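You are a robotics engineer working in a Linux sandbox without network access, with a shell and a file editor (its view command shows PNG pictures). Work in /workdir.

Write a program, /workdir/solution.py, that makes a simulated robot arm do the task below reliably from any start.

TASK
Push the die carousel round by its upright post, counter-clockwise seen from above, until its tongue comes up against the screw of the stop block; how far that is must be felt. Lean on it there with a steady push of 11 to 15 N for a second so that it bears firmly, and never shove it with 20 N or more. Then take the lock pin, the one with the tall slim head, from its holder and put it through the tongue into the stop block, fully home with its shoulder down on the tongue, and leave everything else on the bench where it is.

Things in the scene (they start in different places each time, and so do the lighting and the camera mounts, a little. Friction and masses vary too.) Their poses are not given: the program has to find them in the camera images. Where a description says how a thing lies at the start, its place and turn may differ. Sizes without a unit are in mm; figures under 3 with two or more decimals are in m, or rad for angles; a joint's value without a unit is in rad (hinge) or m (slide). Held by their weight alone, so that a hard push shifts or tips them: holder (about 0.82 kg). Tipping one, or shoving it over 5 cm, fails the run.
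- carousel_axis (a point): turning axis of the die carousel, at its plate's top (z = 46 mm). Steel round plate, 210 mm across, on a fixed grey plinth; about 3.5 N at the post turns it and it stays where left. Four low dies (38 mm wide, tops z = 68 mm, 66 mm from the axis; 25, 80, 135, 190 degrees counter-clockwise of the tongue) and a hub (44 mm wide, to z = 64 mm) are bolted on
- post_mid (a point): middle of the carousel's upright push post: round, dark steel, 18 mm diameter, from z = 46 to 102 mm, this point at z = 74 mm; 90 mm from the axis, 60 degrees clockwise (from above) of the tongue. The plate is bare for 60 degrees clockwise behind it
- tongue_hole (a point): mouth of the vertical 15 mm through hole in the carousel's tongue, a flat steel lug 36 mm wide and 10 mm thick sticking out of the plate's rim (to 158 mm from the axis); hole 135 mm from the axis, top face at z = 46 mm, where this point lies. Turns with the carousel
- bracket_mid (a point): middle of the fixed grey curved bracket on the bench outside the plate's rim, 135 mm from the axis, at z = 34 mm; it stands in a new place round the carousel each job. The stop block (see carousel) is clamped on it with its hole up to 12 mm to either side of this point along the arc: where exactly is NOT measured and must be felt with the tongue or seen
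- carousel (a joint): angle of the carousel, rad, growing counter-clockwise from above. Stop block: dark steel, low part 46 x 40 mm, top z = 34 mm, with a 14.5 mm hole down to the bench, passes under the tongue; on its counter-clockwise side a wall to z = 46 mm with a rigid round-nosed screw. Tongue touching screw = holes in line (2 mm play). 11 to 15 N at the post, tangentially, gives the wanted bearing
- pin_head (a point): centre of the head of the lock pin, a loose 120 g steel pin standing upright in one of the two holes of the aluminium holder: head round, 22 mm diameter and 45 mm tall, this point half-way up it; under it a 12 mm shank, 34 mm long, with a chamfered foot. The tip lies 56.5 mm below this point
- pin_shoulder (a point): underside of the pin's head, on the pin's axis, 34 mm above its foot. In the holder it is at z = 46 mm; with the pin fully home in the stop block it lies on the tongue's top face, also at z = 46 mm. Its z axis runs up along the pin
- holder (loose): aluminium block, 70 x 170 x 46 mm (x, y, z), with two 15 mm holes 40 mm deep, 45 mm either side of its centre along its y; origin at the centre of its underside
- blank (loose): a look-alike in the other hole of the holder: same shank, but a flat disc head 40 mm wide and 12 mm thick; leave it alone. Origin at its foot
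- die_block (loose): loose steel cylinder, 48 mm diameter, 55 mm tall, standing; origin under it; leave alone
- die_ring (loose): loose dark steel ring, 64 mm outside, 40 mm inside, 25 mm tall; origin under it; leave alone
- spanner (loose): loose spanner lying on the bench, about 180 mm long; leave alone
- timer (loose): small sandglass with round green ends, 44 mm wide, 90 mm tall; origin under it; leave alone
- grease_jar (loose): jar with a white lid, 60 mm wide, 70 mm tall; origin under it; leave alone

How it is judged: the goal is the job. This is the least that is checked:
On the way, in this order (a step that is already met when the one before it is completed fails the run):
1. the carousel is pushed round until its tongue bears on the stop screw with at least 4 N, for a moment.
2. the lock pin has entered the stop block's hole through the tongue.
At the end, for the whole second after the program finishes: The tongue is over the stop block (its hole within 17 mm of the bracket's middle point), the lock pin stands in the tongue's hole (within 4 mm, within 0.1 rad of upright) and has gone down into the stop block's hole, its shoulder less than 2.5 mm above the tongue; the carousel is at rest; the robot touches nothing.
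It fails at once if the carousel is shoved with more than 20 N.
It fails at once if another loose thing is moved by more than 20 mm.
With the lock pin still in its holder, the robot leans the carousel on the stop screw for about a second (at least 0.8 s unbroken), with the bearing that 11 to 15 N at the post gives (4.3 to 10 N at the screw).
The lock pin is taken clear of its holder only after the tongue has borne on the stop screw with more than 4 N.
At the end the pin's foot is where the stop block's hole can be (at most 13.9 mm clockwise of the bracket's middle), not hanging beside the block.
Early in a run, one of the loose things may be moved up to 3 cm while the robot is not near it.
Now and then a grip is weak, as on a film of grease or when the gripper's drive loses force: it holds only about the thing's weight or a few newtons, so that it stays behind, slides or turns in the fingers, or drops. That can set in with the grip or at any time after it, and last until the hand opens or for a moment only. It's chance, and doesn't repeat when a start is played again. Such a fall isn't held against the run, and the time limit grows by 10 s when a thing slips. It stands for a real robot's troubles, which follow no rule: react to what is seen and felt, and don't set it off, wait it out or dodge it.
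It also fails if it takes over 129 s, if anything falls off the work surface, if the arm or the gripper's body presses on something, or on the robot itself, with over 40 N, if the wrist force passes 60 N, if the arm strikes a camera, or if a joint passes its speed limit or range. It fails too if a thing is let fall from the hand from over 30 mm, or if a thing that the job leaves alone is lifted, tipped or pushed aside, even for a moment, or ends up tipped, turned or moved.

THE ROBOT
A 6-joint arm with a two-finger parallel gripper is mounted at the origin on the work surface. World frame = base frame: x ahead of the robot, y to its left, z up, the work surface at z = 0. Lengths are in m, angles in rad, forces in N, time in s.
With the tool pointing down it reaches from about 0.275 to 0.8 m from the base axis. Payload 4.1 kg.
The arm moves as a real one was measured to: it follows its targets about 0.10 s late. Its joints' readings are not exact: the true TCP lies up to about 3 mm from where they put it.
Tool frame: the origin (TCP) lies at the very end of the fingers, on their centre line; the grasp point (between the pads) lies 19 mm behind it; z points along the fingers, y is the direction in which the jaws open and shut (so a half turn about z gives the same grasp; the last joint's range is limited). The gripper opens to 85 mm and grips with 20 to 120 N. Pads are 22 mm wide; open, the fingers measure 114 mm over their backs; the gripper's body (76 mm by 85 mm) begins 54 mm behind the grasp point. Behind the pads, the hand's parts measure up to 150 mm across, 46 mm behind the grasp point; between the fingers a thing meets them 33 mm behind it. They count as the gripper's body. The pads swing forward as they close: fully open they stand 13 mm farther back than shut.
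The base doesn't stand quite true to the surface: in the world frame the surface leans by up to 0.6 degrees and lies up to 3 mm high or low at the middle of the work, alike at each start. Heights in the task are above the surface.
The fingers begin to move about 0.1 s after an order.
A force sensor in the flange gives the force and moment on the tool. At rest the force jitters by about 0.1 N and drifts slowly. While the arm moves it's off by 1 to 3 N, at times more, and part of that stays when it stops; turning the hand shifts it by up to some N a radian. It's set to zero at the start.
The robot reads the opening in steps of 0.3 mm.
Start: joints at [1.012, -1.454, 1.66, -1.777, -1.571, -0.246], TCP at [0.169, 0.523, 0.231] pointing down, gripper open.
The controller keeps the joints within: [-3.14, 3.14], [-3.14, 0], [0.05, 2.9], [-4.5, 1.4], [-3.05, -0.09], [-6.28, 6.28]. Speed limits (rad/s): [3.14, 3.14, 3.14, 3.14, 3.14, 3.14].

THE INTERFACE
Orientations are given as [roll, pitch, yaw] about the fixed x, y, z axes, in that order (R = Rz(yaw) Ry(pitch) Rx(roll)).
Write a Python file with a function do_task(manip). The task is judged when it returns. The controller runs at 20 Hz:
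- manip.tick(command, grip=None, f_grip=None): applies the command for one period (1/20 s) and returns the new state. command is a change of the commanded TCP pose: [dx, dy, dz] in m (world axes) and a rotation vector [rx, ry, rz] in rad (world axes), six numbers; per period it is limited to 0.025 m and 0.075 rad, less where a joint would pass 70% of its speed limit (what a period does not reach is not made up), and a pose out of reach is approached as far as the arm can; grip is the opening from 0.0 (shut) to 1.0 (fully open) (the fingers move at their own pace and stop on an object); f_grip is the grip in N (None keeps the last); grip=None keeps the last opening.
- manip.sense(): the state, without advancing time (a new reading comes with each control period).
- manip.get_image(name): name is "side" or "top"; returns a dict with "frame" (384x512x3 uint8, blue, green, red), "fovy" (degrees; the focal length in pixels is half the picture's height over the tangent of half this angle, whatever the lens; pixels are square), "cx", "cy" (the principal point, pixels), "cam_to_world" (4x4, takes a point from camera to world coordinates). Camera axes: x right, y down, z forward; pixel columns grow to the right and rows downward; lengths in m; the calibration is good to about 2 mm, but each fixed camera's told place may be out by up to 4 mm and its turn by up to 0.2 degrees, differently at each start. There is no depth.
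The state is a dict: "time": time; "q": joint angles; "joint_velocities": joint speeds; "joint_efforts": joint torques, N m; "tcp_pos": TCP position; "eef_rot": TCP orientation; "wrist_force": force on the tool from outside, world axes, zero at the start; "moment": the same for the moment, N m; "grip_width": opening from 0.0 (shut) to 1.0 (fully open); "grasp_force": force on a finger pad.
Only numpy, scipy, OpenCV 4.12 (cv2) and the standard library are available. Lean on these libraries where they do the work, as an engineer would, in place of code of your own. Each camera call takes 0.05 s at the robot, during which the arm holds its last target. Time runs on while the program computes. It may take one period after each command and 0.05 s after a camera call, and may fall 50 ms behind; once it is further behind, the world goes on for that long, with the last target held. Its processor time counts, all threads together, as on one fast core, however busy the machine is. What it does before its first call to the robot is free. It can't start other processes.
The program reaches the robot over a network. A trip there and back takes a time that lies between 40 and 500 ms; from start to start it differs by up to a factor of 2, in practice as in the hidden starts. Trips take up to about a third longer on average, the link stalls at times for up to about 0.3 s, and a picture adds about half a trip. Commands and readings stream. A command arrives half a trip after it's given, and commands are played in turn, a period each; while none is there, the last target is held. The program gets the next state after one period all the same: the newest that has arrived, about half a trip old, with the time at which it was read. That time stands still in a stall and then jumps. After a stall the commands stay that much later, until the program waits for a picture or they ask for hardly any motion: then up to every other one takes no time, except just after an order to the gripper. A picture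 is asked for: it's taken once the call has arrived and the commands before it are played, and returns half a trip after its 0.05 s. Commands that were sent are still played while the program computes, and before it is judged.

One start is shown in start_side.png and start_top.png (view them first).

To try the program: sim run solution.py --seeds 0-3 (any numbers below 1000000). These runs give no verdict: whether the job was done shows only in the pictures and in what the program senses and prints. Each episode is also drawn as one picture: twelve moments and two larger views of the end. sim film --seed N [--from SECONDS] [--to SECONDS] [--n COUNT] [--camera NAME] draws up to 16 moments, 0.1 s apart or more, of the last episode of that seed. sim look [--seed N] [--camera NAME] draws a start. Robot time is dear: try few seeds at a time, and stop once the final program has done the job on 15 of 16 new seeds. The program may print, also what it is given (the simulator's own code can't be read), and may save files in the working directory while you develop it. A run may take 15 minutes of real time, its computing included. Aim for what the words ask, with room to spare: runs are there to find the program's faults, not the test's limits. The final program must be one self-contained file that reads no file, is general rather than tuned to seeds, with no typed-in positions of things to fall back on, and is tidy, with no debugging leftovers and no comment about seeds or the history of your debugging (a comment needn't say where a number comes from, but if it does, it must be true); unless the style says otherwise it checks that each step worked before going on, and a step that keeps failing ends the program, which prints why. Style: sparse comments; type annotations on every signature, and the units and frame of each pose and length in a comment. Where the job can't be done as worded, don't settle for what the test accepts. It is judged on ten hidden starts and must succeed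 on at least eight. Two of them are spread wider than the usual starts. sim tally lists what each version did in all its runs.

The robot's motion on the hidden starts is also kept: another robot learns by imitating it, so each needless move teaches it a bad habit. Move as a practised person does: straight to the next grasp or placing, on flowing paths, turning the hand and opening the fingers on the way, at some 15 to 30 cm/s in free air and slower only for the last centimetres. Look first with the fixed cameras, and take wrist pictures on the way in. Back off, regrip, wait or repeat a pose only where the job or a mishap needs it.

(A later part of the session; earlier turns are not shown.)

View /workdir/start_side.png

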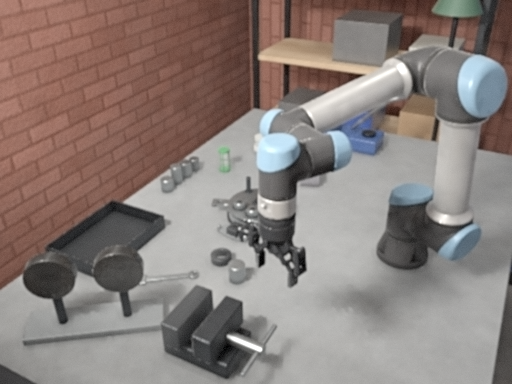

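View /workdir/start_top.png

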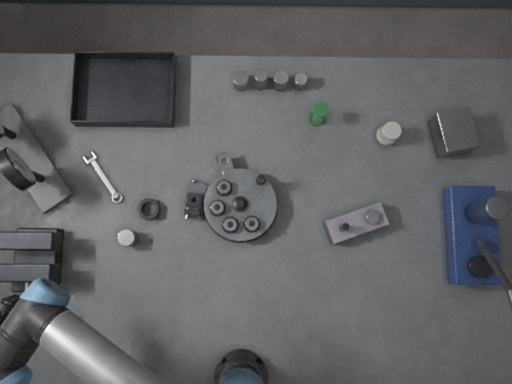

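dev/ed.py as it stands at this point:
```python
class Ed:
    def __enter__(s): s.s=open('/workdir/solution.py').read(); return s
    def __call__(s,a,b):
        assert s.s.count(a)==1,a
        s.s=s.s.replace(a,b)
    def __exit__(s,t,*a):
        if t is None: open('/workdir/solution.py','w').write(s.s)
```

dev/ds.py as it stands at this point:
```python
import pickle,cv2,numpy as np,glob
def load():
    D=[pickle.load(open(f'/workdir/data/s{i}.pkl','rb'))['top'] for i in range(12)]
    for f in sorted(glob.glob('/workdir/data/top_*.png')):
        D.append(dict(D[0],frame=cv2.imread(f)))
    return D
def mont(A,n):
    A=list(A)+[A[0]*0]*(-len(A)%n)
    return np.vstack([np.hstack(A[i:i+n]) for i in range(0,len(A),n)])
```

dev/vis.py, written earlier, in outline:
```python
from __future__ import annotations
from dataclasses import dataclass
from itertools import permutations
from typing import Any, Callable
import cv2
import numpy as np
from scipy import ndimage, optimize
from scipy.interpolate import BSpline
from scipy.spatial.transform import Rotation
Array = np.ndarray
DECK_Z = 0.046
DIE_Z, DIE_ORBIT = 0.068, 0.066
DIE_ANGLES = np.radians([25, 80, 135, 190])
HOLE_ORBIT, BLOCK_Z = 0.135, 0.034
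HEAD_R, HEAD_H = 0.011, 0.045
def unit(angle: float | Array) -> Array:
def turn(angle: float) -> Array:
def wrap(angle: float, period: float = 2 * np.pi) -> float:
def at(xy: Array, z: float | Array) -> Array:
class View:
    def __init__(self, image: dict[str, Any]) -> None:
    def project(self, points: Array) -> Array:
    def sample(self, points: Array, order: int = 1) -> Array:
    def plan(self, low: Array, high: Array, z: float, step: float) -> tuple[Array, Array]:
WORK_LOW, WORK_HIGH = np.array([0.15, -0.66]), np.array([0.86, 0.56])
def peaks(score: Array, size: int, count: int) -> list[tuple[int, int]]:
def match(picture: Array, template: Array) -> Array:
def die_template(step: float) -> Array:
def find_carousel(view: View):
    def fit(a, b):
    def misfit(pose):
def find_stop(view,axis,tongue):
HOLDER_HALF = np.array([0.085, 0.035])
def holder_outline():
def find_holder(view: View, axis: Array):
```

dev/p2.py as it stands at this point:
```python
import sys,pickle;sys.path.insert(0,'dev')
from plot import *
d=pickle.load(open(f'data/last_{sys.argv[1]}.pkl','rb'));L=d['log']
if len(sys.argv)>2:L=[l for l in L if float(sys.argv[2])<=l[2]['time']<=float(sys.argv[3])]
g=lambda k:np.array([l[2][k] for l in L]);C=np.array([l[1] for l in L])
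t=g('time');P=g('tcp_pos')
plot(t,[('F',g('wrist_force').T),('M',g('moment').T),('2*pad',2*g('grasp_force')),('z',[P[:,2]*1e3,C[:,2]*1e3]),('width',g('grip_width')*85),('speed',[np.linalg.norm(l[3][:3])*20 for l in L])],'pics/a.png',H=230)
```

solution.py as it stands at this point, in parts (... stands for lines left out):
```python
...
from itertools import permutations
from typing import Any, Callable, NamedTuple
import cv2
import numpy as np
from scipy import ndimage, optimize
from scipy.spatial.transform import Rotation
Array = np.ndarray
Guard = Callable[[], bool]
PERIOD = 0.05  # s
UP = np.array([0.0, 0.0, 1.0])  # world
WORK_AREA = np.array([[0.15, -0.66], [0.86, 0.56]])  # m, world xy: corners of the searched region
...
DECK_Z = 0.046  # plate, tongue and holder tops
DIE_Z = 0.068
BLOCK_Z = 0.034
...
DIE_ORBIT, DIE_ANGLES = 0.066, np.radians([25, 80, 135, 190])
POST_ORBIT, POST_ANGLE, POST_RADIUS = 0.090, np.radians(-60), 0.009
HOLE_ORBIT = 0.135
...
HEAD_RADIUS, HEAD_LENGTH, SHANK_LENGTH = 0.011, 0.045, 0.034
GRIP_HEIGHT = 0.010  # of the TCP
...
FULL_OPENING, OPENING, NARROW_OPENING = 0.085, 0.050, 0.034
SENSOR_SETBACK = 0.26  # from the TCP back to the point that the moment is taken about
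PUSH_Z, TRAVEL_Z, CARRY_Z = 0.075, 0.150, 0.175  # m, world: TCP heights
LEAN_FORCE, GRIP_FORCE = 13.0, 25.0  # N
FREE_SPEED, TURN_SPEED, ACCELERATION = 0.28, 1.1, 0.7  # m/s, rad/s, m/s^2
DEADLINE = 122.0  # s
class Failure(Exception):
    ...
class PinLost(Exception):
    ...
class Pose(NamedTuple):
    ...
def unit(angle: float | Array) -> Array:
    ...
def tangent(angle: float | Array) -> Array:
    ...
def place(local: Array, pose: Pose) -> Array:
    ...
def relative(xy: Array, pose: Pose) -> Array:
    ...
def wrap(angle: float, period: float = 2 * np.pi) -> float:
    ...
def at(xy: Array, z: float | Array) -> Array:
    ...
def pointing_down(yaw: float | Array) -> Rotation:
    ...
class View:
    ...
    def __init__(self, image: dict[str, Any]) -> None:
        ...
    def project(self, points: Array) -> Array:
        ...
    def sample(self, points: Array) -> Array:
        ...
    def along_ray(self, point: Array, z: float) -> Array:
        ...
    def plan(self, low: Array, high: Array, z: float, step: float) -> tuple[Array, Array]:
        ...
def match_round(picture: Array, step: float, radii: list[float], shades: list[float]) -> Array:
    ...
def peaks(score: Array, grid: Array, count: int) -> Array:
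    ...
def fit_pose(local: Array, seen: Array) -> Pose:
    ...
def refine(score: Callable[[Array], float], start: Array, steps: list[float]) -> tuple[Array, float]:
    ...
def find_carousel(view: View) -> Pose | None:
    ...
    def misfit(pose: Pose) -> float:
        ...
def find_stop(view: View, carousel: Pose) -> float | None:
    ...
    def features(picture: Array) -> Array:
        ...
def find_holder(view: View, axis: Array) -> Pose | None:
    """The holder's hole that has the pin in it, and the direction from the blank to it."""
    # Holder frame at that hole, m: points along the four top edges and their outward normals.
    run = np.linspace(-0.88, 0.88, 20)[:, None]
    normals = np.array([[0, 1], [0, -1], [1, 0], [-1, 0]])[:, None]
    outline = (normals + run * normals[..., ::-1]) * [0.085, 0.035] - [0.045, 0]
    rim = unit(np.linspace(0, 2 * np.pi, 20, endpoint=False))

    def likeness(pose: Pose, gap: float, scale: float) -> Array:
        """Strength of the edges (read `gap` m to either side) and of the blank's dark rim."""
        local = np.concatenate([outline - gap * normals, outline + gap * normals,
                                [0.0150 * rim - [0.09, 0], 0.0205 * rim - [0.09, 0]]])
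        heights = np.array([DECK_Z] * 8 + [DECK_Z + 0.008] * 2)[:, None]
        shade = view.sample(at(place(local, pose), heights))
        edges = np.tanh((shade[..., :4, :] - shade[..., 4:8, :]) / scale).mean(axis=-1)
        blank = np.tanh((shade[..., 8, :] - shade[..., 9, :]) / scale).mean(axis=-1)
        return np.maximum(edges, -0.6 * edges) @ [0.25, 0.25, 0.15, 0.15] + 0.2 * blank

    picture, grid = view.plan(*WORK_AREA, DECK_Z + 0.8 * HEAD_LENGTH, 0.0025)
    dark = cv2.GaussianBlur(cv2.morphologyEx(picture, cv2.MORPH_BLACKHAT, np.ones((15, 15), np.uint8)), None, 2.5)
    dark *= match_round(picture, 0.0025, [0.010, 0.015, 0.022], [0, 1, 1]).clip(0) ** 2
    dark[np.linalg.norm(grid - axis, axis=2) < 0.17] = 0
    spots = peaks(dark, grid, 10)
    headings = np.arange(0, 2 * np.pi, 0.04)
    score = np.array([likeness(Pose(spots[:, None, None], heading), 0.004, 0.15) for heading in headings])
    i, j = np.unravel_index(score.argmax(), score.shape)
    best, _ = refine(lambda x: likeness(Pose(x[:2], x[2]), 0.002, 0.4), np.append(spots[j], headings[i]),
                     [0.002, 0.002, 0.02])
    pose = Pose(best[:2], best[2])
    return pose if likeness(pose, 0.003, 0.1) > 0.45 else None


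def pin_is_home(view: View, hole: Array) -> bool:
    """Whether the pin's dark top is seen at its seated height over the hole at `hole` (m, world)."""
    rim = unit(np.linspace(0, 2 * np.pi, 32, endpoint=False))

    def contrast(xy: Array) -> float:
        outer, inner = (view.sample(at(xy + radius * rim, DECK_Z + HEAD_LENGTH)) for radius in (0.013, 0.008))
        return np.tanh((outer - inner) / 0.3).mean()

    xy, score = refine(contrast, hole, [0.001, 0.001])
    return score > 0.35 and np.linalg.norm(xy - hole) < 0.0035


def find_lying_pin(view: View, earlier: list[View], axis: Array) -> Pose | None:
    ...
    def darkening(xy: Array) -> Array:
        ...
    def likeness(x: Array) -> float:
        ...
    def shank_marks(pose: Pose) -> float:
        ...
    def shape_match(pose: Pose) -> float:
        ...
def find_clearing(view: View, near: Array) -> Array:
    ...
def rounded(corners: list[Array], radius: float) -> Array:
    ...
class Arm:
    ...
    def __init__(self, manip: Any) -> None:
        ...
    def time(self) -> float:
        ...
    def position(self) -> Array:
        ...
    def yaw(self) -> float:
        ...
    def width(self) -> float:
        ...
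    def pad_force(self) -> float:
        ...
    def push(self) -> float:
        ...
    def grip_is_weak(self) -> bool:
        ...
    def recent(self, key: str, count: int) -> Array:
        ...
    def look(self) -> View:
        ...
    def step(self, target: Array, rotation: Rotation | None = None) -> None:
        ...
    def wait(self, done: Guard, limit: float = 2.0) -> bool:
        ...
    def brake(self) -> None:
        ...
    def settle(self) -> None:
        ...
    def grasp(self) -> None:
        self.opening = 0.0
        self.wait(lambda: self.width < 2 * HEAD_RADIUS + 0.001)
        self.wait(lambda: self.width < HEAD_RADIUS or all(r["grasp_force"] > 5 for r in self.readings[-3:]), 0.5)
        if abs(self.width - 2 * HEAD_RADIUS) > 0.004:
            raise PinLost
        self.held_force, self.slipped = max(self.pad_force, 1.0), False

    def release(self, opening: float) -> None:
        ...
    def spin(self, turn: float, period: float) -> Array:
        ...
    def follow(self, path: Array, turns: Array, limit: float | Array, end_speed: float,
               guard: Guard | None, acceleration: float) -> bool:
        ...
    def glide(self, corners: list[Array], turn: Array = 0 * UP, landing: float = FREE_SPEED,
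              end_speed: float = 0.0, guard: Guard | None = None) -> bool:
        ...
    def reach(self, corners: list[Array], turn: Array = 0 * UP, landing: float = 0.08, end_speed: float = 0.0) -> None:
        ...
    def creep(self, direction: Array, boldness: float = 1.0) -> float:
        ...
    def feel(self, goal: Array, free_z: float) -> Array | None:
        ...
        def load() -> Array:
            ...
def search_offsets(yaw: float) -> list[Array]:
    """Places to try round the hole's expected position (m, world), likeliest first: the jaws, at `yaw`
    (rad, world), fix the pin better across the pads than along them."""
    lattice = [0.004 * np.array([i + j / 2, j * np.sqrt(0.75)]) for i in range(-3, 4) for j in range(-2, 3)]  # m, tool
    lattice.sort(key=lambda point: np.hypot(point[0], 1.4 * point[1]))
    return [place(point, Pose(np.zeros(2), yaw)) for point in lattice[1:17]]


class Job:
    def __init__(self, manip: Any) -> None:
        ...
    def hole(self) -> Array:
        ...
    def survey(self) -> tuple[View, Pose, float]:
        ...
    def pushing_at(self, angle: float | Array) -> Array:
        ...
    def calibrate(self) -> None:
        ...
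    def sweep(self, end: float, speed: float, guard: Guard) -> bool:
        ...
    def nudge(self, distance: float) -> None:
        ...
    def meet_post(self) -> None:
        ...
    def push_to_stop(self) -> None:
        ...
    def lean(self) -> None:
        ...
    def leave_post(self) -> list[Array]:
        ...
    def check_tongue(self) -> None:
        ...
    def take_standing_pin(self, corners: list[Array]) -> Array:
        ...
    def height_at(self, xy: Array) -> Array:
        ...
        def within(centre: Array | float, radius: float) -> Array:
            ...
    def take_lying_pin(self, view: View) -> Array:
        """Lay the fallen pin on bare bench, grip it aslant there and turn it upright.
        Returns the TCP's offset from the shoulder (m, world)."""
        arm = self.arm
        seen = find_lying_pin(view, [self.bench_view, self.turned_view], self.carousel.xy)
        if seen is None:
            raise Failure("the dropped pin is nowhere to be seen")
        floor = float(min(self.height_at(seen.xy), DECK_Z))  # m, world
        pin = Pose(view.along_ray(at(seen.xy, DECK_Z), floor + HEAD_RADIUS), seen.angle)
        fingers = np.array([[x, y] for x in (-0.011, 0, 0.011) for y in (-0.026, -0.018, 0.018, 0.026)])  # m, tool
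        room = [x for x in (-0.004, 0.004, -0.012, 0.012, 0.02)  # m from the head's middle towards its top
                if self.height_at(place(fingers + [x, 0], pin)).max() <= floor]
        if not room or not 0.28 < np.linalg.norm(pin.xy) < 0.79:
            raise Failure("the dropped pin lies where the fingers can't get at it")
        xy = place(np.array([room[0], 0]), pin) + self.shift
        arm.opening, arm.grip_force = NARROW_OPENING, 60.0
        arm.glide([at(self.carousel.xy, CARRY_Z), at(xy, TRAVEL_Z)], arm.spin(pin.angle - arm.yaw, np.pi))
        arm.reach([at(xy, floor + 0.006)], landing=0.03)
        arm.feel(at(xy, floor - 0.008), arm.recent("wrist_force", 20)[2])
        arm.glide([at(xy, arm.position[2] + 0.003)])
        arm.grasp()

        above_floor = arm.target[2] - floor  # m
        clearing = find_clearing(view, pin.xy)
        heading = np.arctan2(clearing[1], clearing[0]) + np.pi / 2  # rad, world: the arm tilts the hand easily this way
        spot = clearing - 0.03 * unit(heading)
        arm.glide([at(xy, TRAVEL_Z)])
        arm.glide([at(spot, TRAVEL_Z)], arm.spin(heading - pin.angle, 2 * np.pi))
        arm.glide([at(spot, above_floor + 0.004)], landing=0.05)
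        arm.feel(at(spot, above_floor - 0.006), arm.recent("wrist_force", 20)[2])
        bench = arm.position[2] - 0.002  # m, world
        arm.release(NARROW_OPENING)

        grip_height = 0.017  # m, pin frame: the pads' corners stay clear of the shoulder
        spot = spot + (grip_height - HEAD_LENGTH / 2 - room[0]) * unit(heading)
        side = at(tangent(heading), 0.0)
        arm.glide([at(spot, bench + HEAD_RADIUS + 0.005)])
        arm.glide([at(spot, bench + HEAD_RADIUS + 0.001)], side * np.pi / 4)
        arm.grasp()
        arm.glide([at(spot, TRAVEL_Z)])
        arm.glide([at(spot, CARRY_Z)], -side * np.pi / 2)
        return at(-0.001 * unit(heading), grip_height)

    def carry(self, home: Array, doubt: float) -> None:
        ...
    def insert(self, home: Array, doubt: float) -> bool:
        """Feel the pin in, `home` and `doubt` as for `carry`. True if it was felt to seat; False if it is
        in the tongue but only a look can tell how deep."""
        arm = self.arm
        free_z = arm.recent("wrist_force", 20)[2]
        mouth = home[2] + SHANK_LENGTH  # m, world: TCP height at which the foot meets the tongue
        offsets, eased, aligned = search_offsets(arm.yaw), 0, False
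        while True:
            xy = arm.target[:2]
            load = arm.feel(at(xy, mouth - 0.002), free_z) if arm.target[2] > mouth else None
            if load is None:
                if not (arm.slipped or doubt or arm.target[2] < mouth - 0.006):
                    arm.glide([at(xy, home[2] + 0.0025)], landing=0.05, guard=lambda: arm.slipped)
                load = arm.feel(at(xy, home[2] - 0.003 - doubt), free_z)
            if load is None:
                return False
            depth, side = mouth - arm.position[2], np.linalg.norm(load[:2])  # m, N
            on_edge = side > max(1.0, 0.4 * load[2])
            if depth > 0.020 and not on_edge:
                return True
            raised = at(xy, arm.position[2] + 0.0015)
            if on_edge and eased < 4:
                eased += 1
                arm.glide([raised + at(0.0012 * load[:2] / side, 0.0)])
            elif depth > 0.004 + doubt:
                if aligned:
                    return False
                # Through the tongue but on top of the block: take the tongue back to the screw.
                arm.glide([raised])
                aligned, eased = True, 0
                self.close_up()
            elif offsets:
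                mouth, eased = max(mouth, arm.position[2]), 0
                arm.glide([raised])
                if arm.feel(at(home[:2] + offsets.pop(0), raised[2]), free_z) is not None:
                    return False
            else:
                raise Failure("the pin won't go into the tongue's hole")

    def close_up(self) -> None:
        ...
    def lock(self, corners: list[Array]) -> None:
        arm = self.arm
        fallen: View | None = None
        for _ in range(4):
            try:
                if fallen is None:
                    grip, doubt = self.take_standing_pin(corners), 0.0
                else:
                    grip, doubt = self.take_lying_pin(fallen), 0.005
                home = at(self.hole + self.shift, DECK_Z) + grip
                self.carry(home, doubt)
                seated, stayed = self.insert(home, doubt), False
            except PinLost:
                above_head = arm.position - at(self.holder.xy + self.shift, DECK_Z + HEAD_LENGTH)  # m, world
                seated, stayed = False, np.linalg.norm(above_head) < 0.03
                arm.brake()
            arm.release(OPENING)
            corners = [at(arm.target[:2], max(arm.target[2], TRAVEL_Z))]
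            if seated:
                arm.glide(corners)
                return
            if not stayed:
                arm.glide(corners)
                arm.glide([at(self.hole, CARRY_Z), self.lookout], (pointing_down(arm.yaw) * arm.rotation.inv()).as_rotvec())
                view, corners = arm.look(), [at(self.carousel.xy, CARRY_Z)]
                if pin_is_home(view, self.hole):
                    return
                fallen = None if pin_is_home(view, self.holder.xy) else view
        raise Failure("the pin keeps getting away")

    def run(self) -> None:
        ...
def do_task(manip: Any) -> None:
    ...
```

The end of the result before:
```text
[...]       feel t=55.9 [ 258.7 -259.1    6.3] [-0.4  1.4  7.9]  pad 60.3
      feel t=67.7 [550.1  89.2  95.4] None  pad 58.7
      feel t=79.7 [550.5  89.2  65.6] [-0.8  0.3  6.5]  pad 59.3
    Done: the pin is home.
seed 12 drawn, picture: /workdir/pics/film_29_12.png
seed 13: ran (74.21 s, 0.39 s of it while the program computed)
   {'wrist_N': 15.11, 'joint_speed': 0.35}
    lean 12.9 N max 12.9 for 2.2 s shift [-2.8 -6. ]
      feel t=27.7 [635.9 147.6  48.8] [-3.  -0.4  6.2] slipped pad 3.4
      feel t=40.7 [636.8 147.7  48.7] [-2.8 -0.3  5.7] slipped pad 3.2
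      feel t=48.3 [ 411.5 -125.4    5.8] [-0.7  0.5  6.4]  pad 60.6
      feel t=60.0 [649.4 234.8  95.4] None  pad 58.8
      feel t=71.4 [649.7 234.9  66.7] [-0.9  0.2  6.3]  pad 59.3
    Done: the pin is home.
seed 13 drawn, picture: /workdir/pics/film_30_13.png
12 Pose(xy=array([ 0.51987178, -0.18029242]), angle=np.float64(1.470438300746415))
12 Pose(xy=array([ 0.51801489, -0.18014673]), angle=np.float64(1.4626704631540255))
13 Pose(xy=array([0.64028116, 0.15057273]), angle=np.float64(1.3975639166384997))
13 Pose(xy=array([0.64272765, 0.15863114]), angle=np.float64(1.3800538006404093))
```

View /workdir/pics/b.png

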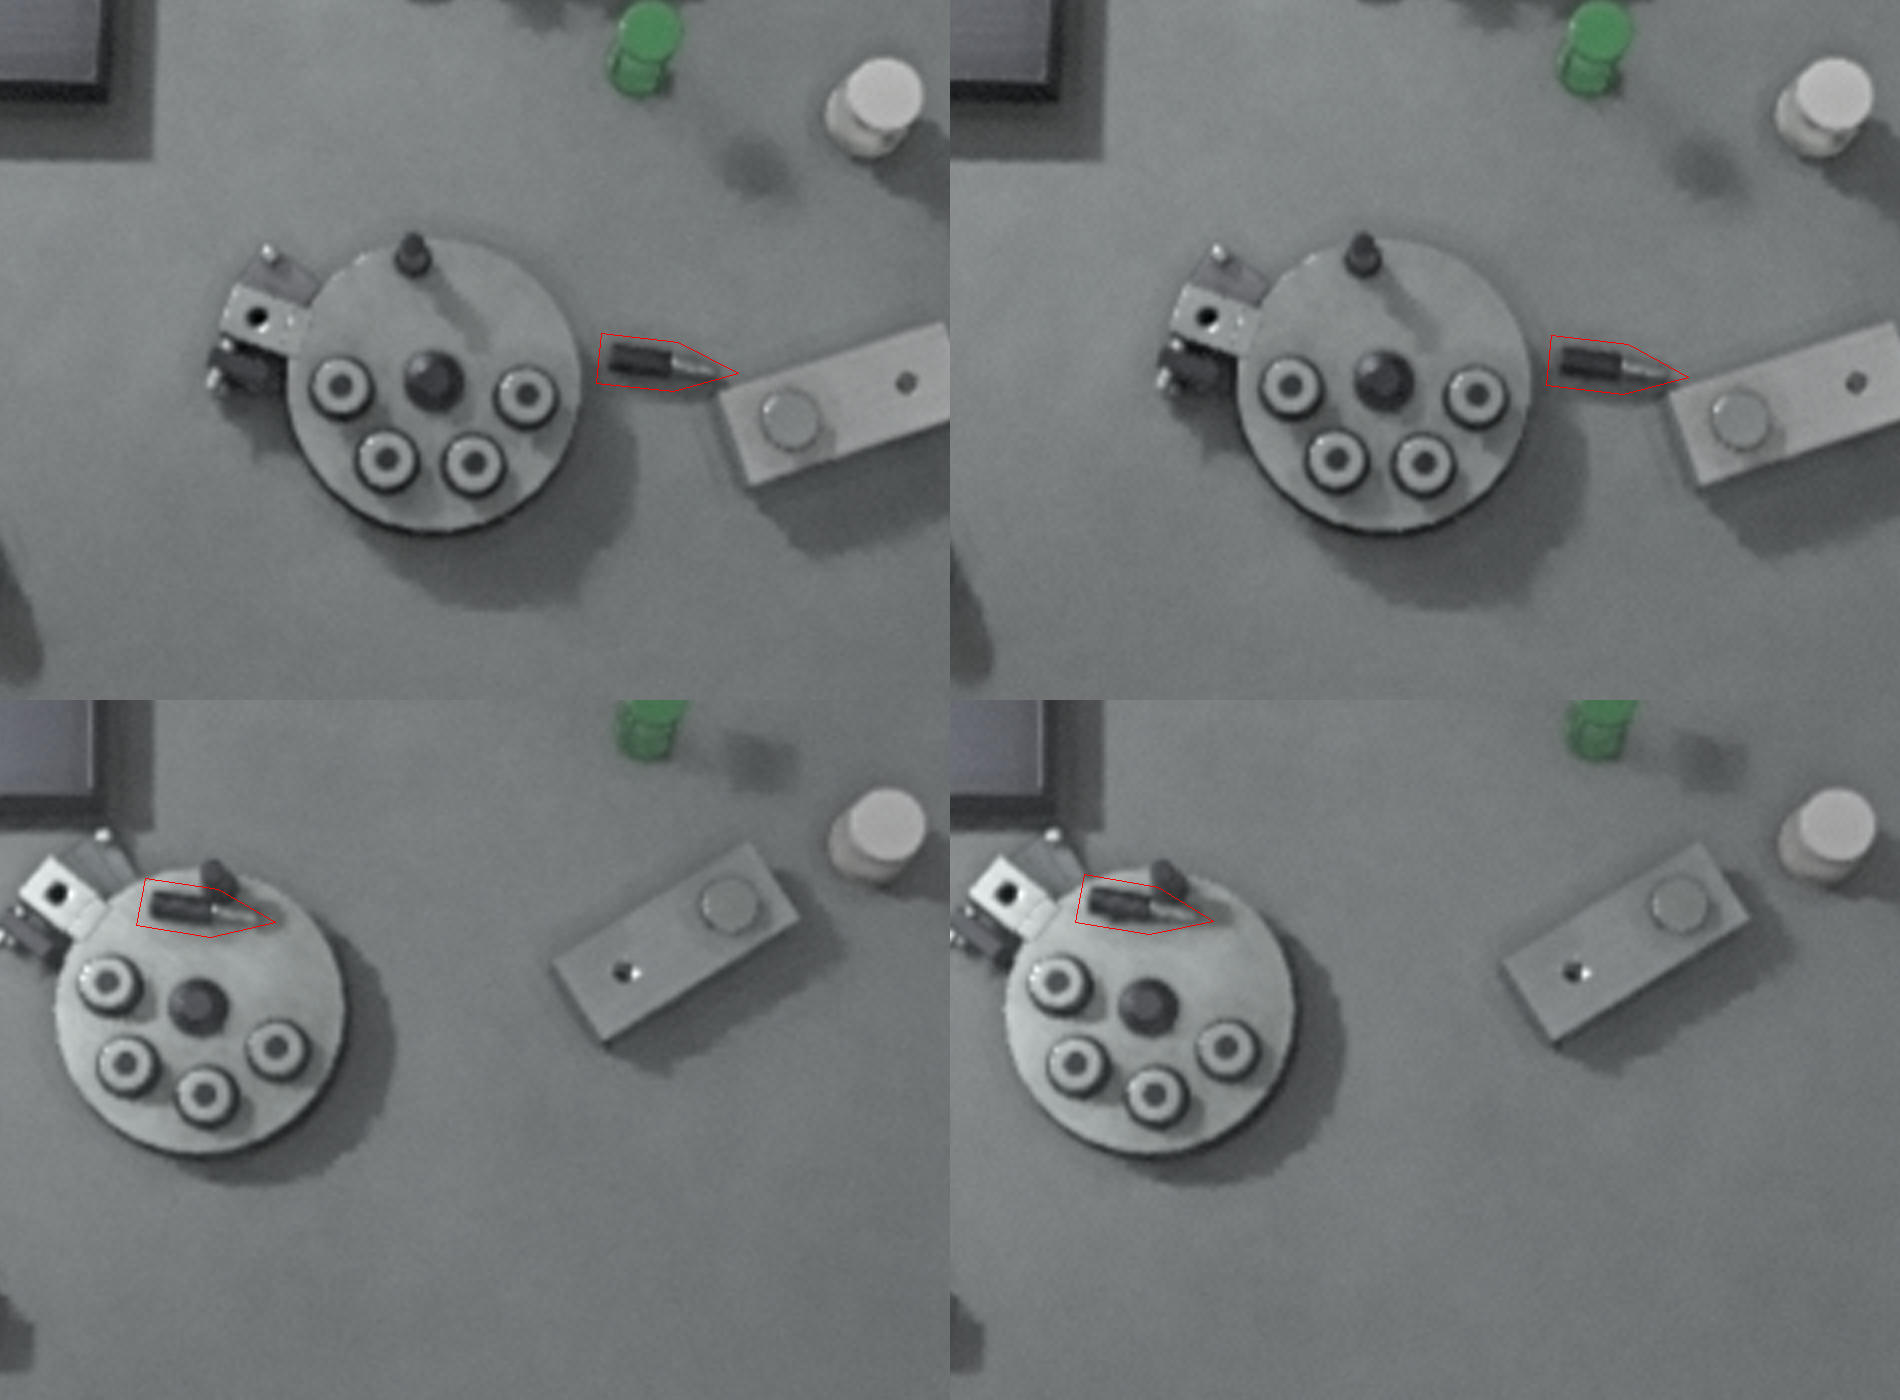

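```bash
cd /workdir; python3 - <<'E'
import pickle,numpy as np
np.set_printoptions(precision=4,suppress=True,linewidth=200)
for s,t in ((12,29),(13,27.7),(13,40.7)):
    for l in pickle.load(open(f'data/last_{s}.pkl','rb'))['log']:
        if t+.3<l[2]['time']<t+1.3:print(s,l[0],round(l[2]['time'],3),l[2]['tcp_pos'],round(l[2]['grasp_force'],2),round(l[2]['grip_width']*85,2),l[4])
E
```

View /workdir/pics/film_30_13.png

```text
12 lock/lock/take_lying_pin 29.308 [ 0.5246 -0.1929  0.0031] 0.0 33.94 0.0
12 lock/lock/take_lying_pin 29.358 [ 0.5247 -0.193   0.0042] 0.0 33.94 0.0
12 lock/lock/take_lying_pin 29.408 [ 0.5247 -0.193   0.0048] 0.0 33.94 0.0
12 lock/lock/take_lying_pin 29.458 [ 0.5247 -0.193   0.0051] 0.0 29.34 0.0
12 lock/lock/take_lying_pin 29.508 [ 0.5248 -0.193   0.0052] 0.55 21.86 0.0
12 lock/lock/take_lying_pin 29.558 [ 0.5249 -0.1931  0.0054] 59.65 19.56 0.0
12 lock/lock/take_lying_pin 29.608 [ 0.5248 -0.1931  0.0054] 59.65 19.56 0.0
12 lock/lock/take_lying_pin 29.658 [ 0.5248 -0.1931  0.0054] 59.65 19.56 0.0
12 lock/lock/take_lying_pin 29.7 [ 0.5248 -0.1931  0.0054] 59.65 19.56 0.0
12 lock/lock/take_lying_pin 29.758 [ 0.5248 -0.1931  0.0053] 59.57 19.56 0.0
12 lock/lock/take_lying_pin 29.808 [ 0.5247 -0.193   0.0052] 15.29 21.29 0.0
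12 lock/lock/take_lying_pin 29.858 [ 0.5247 -0.193   0.0051] 4.53 21.57 0.0
12 lock/lock/take_lying_pin 29.908 [ 0.5247 -0.193   0.0052] 4.1 21.57 0.0
12 lock/lock/take_lying_pin 29.958 [ 0.5246 -0.1929  0.0056] 4.07 21.57 0.0
12 lock/lock/take_lying_pin 30.0 [ 0.5245 -0.1929  0.0066] 3.93 21.57 0.0
12 lock/lock/take_lying_pin 30.058 [ 0.5245 -0.1929  0.0094] 3.74 21.57 0.0
12 lock/lock/take_lying_pin 30.108 [ 0.5245 -0.1929  0.0136] 2.99 21.57 0.0
12 lock/lock/take_lying_pin 30.158 [ 0.5245 -0.1929  0.0195] 0.48 18.98 0.0
12 lock/lock/take_lying_pin 30.208 [ 0.5245 -0.1929  0.027 ] 0.0 10.93 0.0
12 lock/lock 30.258 [ 0.5245 -0.1929  0.0361] 0.0 2.88 0.0
13 lock/lock/take_lying_pin 28.008 [0.6359 0.1476 0.0488] 4.19 33.94 0.0
13 lock/lock/take_lying_pin 28.05 [0.6359 0.1476 0.0488] 4.08 33.94 0.0
13 lock/lock/take_lying_pin 28.108 [0.6358 0.1476 0.0489] 0.02 33.94 0.0
13 lock/lock/take_lying_pin 28.158 [0.6358 0.1476 0.0497] 0.0 33.94 0.0
13 lock/lock/take_lying_pin 28.208 [0.6358 0.1476 0.0508] 0.0 33.94 0.0
13 lock/lock/take_lying_pin 28.25 [0.6359 0.1476 0.0514] 0.0 33.94 0.0
13 lock/lock/take_lying_pin 28.308 [0.6359 0.1476 0.0517] 0.0 29.34 0.0
13 lock/lock/take_lying_pin 28.35 [0.6359 0.1476 0.0518] 0.0 23.3 0.0
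13 lock/lock/take_lying_pin 28.4 [0.636  0.1476 0.0521] 59.29 19.56 0.0
13 lock/lock/take_lying_pin 28.458 [0.636  0.1476 0.0521] 59.28 19.56 0.0
13 lock/lock/take_lying_pin 28.508 [0.636  0.1476 0.052 ] 59.28 19.56 0.0
13 lock/lock/take_lying_pin 28.55 [0.636  0.1476 0.0521] 59.28 19.56 0.0
13 lock/lock/take_lying_pin 28.608 [0.636  0.1476 0.052 ] 59.26 19.56 0.0
13 lock/lock/take_lying_pin 28.658 [0.6359 0.1476 0.0519] 26.84 20.71 0.0
13 lock/lock/take_lying_pin 28.7 [0.6359 0.1476 0.0519] 21.66 21.0 0.0
13 lock/lock/take_lying_pin 28.758 [0.6359 0.1476 0.0519] 20.41 21.0 0.0
13 lock/lock/take_lying_pin 28.8 [0.6359 0.1476 0.0519] 20.32 21.0 0.0
13 lock/lock/take_lying_pin 28.858 [0.6359 0.1476 0.0519] 20.27 21.0 0.0
13 lock/lock/take_lying_pin 28.9 [0.6358 0.1476 0.0522] 20.11 21.0 0.0
13 lock/lock/take_lying_pin 28.958 [0.6356 0.1476 0.0536] 19.85 21.0 0.0
13 lock/lock/take_lying_pin 41.033 [0.6369 0.1477 0.0488] 4.24 33.94 0.0
13 lock/lock/take_lying_pin 41.092 [0.6369 0.1477 0.0488] 2.67 33.94 0.0
13 lock/lock/take_lying_pin 41.142 [0.6368 0.1477 0.0491] 0.0 33.94 0.0
13 lock/lock/take_lying_pin 41.192 [0.6367 0.1477 0.05  ] 0.0 33.94 0.0
13 lock/lock/take_lying_pin 41.242 [0.6369 0.1477 0.0511] 0.0 33.94 0.0
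13 lock/lock/take_lying_pin 41.283 [0.6369 0.1477 0.0516] 0.0 33.94 0.0
13 lock/lock/take_lying_pin 41.342 [0.6369 0.1477 0.0517] 0.0 27.04 0.0
13 lock/lock/take_lying_pin 41.392 [0.6369 0.1477 0.0518] 49.26 19.85 0.0
13 lock/lock/take_lying_pin 41.442 [0.637  0.1477 0.052 ] 60.14 19.56 0.0
13 lock/lock/take_lying_pin 41.492 [0.637  0.1477 0.052 ] 60.15 19.56 0.0
13 lock/lock/take_lying_pin 41.542 [0.637  0.1477 0.052 ] 60.15 19.56 0.0
13 lock/lock/take_lying_pin 41.592 [0.637  0.1477 0.052 ] 60.15 19.56 0.0
13 lock/lock/take_lying_pin 41.642 [0.637  0.1477 0.052 ] 60.15 19.56 0.0
13 lock/lock/take_lying_pin 41.692 [0.637  0.1477 0.052 ] 60.15 19.56 0.0
13 lock/lock/take_lying_pin 41.742 [0.637  0.1477 0.052 ] 60.15 19.56 0.0
13 lock/lock/take_lying_pin 41.792 [0.637  0.1477 0.052 ] 60.15 19.56 0.0
13 lock/lock/take_lying_pin 41.842 [0.6369 0.1477 0.0521] 59.94 19.56 0.0
13 lock/lock/take_lying_pin 41.892 [0.6367 0.1477 0.0526] 59.9 19.56 0.0
13 lock/lock/take_lying_pin 41.942 [0.6366 0.1477 0.0542] 59.89 19.56 0.0
13 lock/lock/take_lying_pin 41.992 [0.6365 0.1477 0.0575] 59.89 19.56 0.0
```

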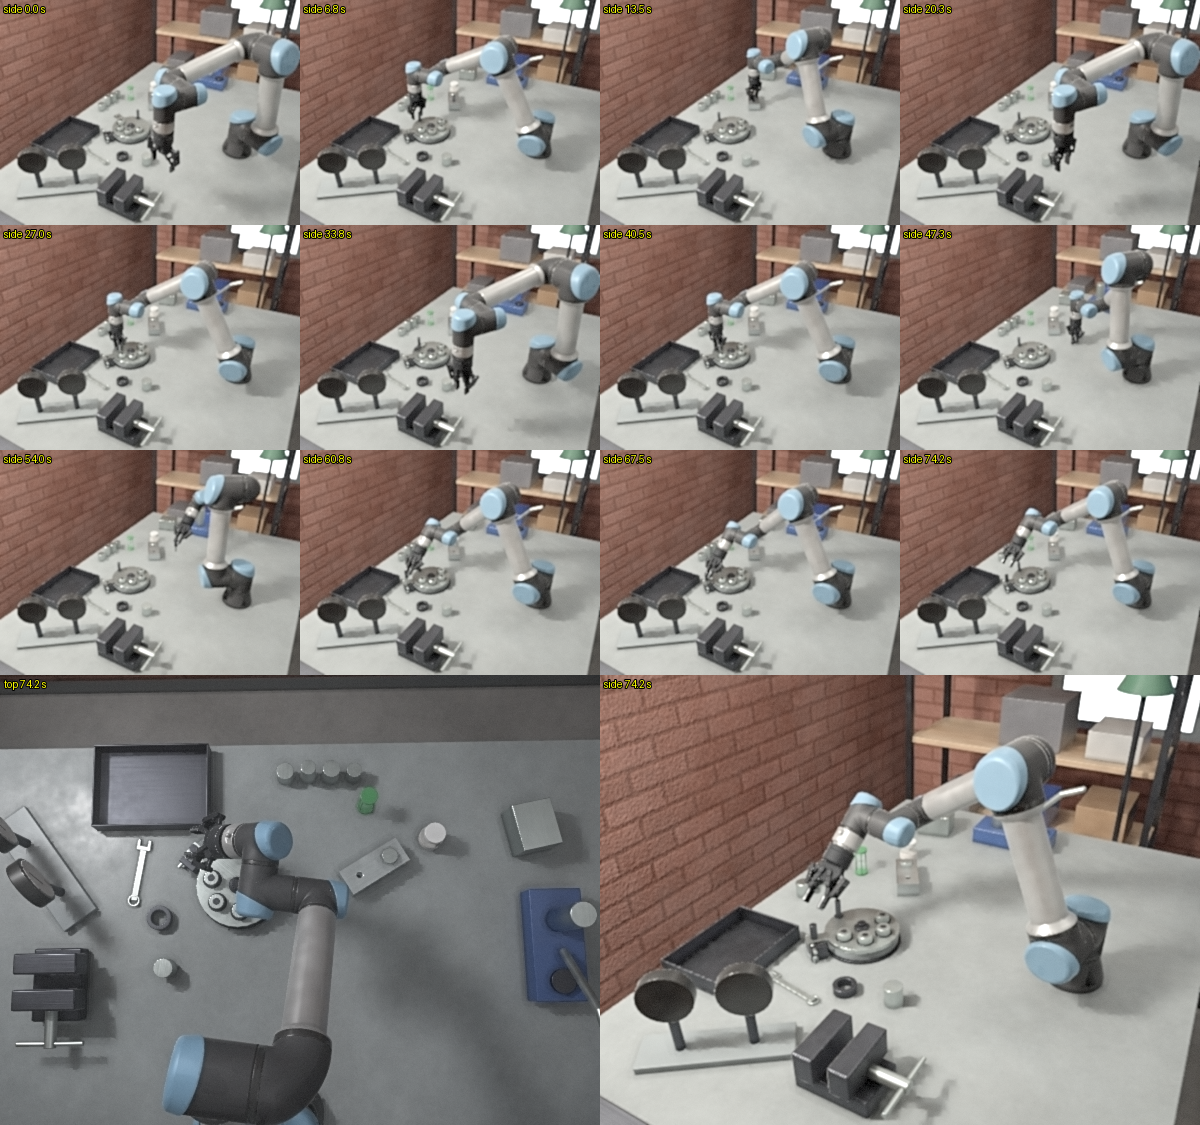

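```bash
cd /workdir; PYTHONPATH=dev python3 - <<'E'
from ed import Ed
with Ed() as rep:
    rep('if abs(self.width - 2 * HEAD_RADIUS) > 0.004:','if abs(self.width - 2 * HEAD_RADIUS) > HEAD_RADIUS / 2:')
    rep('for point in lattice[1:17]]','for point in lattice[1:7] + lattice[:1] + lattice[7:17]]')
    rep('return at(-0.001 * unit(heading), grip_height)','return at(-0.001 * unit(heading), grip_height + bench)')
    rep('depth > 0.004 + doubt:','depth > 0.004 + doubt / 2:')
    rep('offsets, eased, aligned = search_offsets(arm.yaw), 0, False','offsets, eased, aligned, sure = search_offsets(arm.yaw), 0, False, doubt == 0')
    rep('if not (arm.slipped or doubt or arm.target[2] < mouth - 0.006):','if sure and not arm.slipped:')
    rep('raised = at(xy, arm.position[2] + 0.0015)','raised, sure = at(xy, arm.position[2] + 0.0015), False')
    rep('(0.013, 0.008)','(0.0135, 0.009)')
    rep('''                fallen = None if''','''                self.holder = find_holder(view, self.carousel.xy) or self.holder
                fallen = None if''')
E
cat > dev/t5.py <<'E'
import sys,time,pickle,glob;sys.path[:0]=['dev','.']
import numpy as np
from ds import *
src=open('solution.py').read()
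src=src.replace('    return pose if likeness(pose, 0.003, 0.1) > 0.45','    X["h"]=likeness(pose,.003,.1),j\n    return pose if likeness(pose, 0.003, 0.1) > 0.45').replace('    likely =','    o=score.copy();k=o.argmax();o[max(k-12,0):k+13]=0;X["s"]=score.max(),o.max()/score.max()\n    likely =').replace('    return score > 0.35','    X["p"]=round(float(score),2),round(float(np.linalg.norm(xy-hole))*1e3,1)\n    return score > 0.35')
X={};exec(src)
import vis
np.set_printoptions(precision=3,suppress=True,linewidth=200)
R=[]
for i,d in enumerate(load()):
    v=View(d);c=find_carousel(v);s=find_stop(v,c);h=find_holder(v,c.xy);h0=vis.find_holder(vis.View(d),c.xy)[0]
    r=[(s-vis.find_stop(vis.View(d),*c)[0])*135,*X['s'],*X['h'],99 if h is None else np.linalg.norm(h.xy-h0[:2])*1e3]
    m=np.zeros((384,512),np.uint8);cv2.circle(m,v.project(at(h0[:2]-.045*unit(h0[2]),.046)).astype(int),42,1,-1)
    find_holder(View(dict(d,frame=cv2.inpaint(d['frame'],m,2,1))),c.xy);pin_is_home(v,h0[:2]);R.append(r+[X['h'][0],*X['p']])
R=np.array(R);print('dstop score ratio hscore rank dpos false pin pind');print(np.sort(R,0)[[0,1,2,48,-3,-2,-1]])
A=[]
for s in range(1,15):
    d=pickle.load(open(f'data/last_{s}.pkl','rb'));I=[i for i in d['ims'] if i[0]=='top'];T=[View(i[2]) for i in I];c=find_carousel(T[2]);h=find_holder(T[1],c.xy);o=[np.round(X['h'],2)]
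    pin_is_home(T[0],h.xy);o+=['pos',X['p']];pin_is_home(T[2],c.xy+.135*unit(c.angle));o+=['neg',X['p']]
    if len(T)>3:pin_is_home(T[3],h.xy);o+=[X['p']]
    print(s,*o,round(I[1][1],1))
    A.append(np.dstack([np.exp(t.grey)*1.4 for t in T[:3]]).clip(0,255).astype(np.uint8)[70:290,60:460])
cv2.imwrite('pics/a.png',mont(A,4))
E
python3 dev/t5.py
```

View /workdir/pics/a.png

```text
dstop score ratio hscore rank dpos false pin pind
[[-0.5    0.344  0.15   0.751  0.     0.02   0.271  0.68   0.1  ]
 [-0.5    0.39   0.187  0.766  0.     0.026  0.275  0.7    0.2  ]
 [-0.5    0.422  0.201  0.799  0.     0.029  0.275  0.7    0.3  ]
 [ 0.     0.621  0.306  0.924  0.     0.185  0.382  0.82   1.1  ]
 [ 0.5    0.753  0.539  0.985  2.     0.506  0.496  0.91   2.3  ]
 [ 0.5    0.767  0.543  0.985  2.     0.779  0.498  0.91   2.5  ]
 [ 0.5    0.789  0.565  0.995  3.     0.968  0.505  0.92   2.6  ]]
1 [0.84 0.  ] pos (0.76, 1.7) neg (0.52, 8.1) 13.0
2 [0.83 0.  ] pos (0.86, 1.0) neg (0.49, 9.4) 11.0
3 [0.94 0.  ] pos (0.76, 0.7) neg (0.43, 3.7) 12.2
4 [0.83 0.  ] pos (0.88, 0.3) neg (0.38, 9.7) 12.2
5 [0.91 0.  ] pos (0.91, 1.5) neg (0.62, 11.2) 14.6
6 [0.96 0.  ] pos (0.76, 1.8) neg (0.46, 7.1) 14.4
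7 [0.92 0.  ] pos (0.85, 0.7) neg (0.55, 11.4) 15.5
8 [0.95 0.  ] pos (0.88, 0.9) neg (0.5, 8.8) 15.0
9 [0.93 0.  ] pos (0.86, 1.2) neg (0.6, 6.2) 13.2
10 [0.87 0.  ] pos (0.73, 1.3) neg (0.44, 9.5) 12.6
11 [0.96 0.  ] pos (0.87, 0.5) neg (0.55, 6.6) 12.9
12 [0.93 0.  ] pos (0.87, 0.4) neg (0.47, 5.8) (0.37, 12.6) 10.9
13 [0.92 0.  ] pos (0.79, 1.0) neg (0.67, 11.1) (0.33, 12.3) 10.3
14 [0.92 1.  ] pos (0.86, 1.4) neg (0.6, 5.6) 11.8
```

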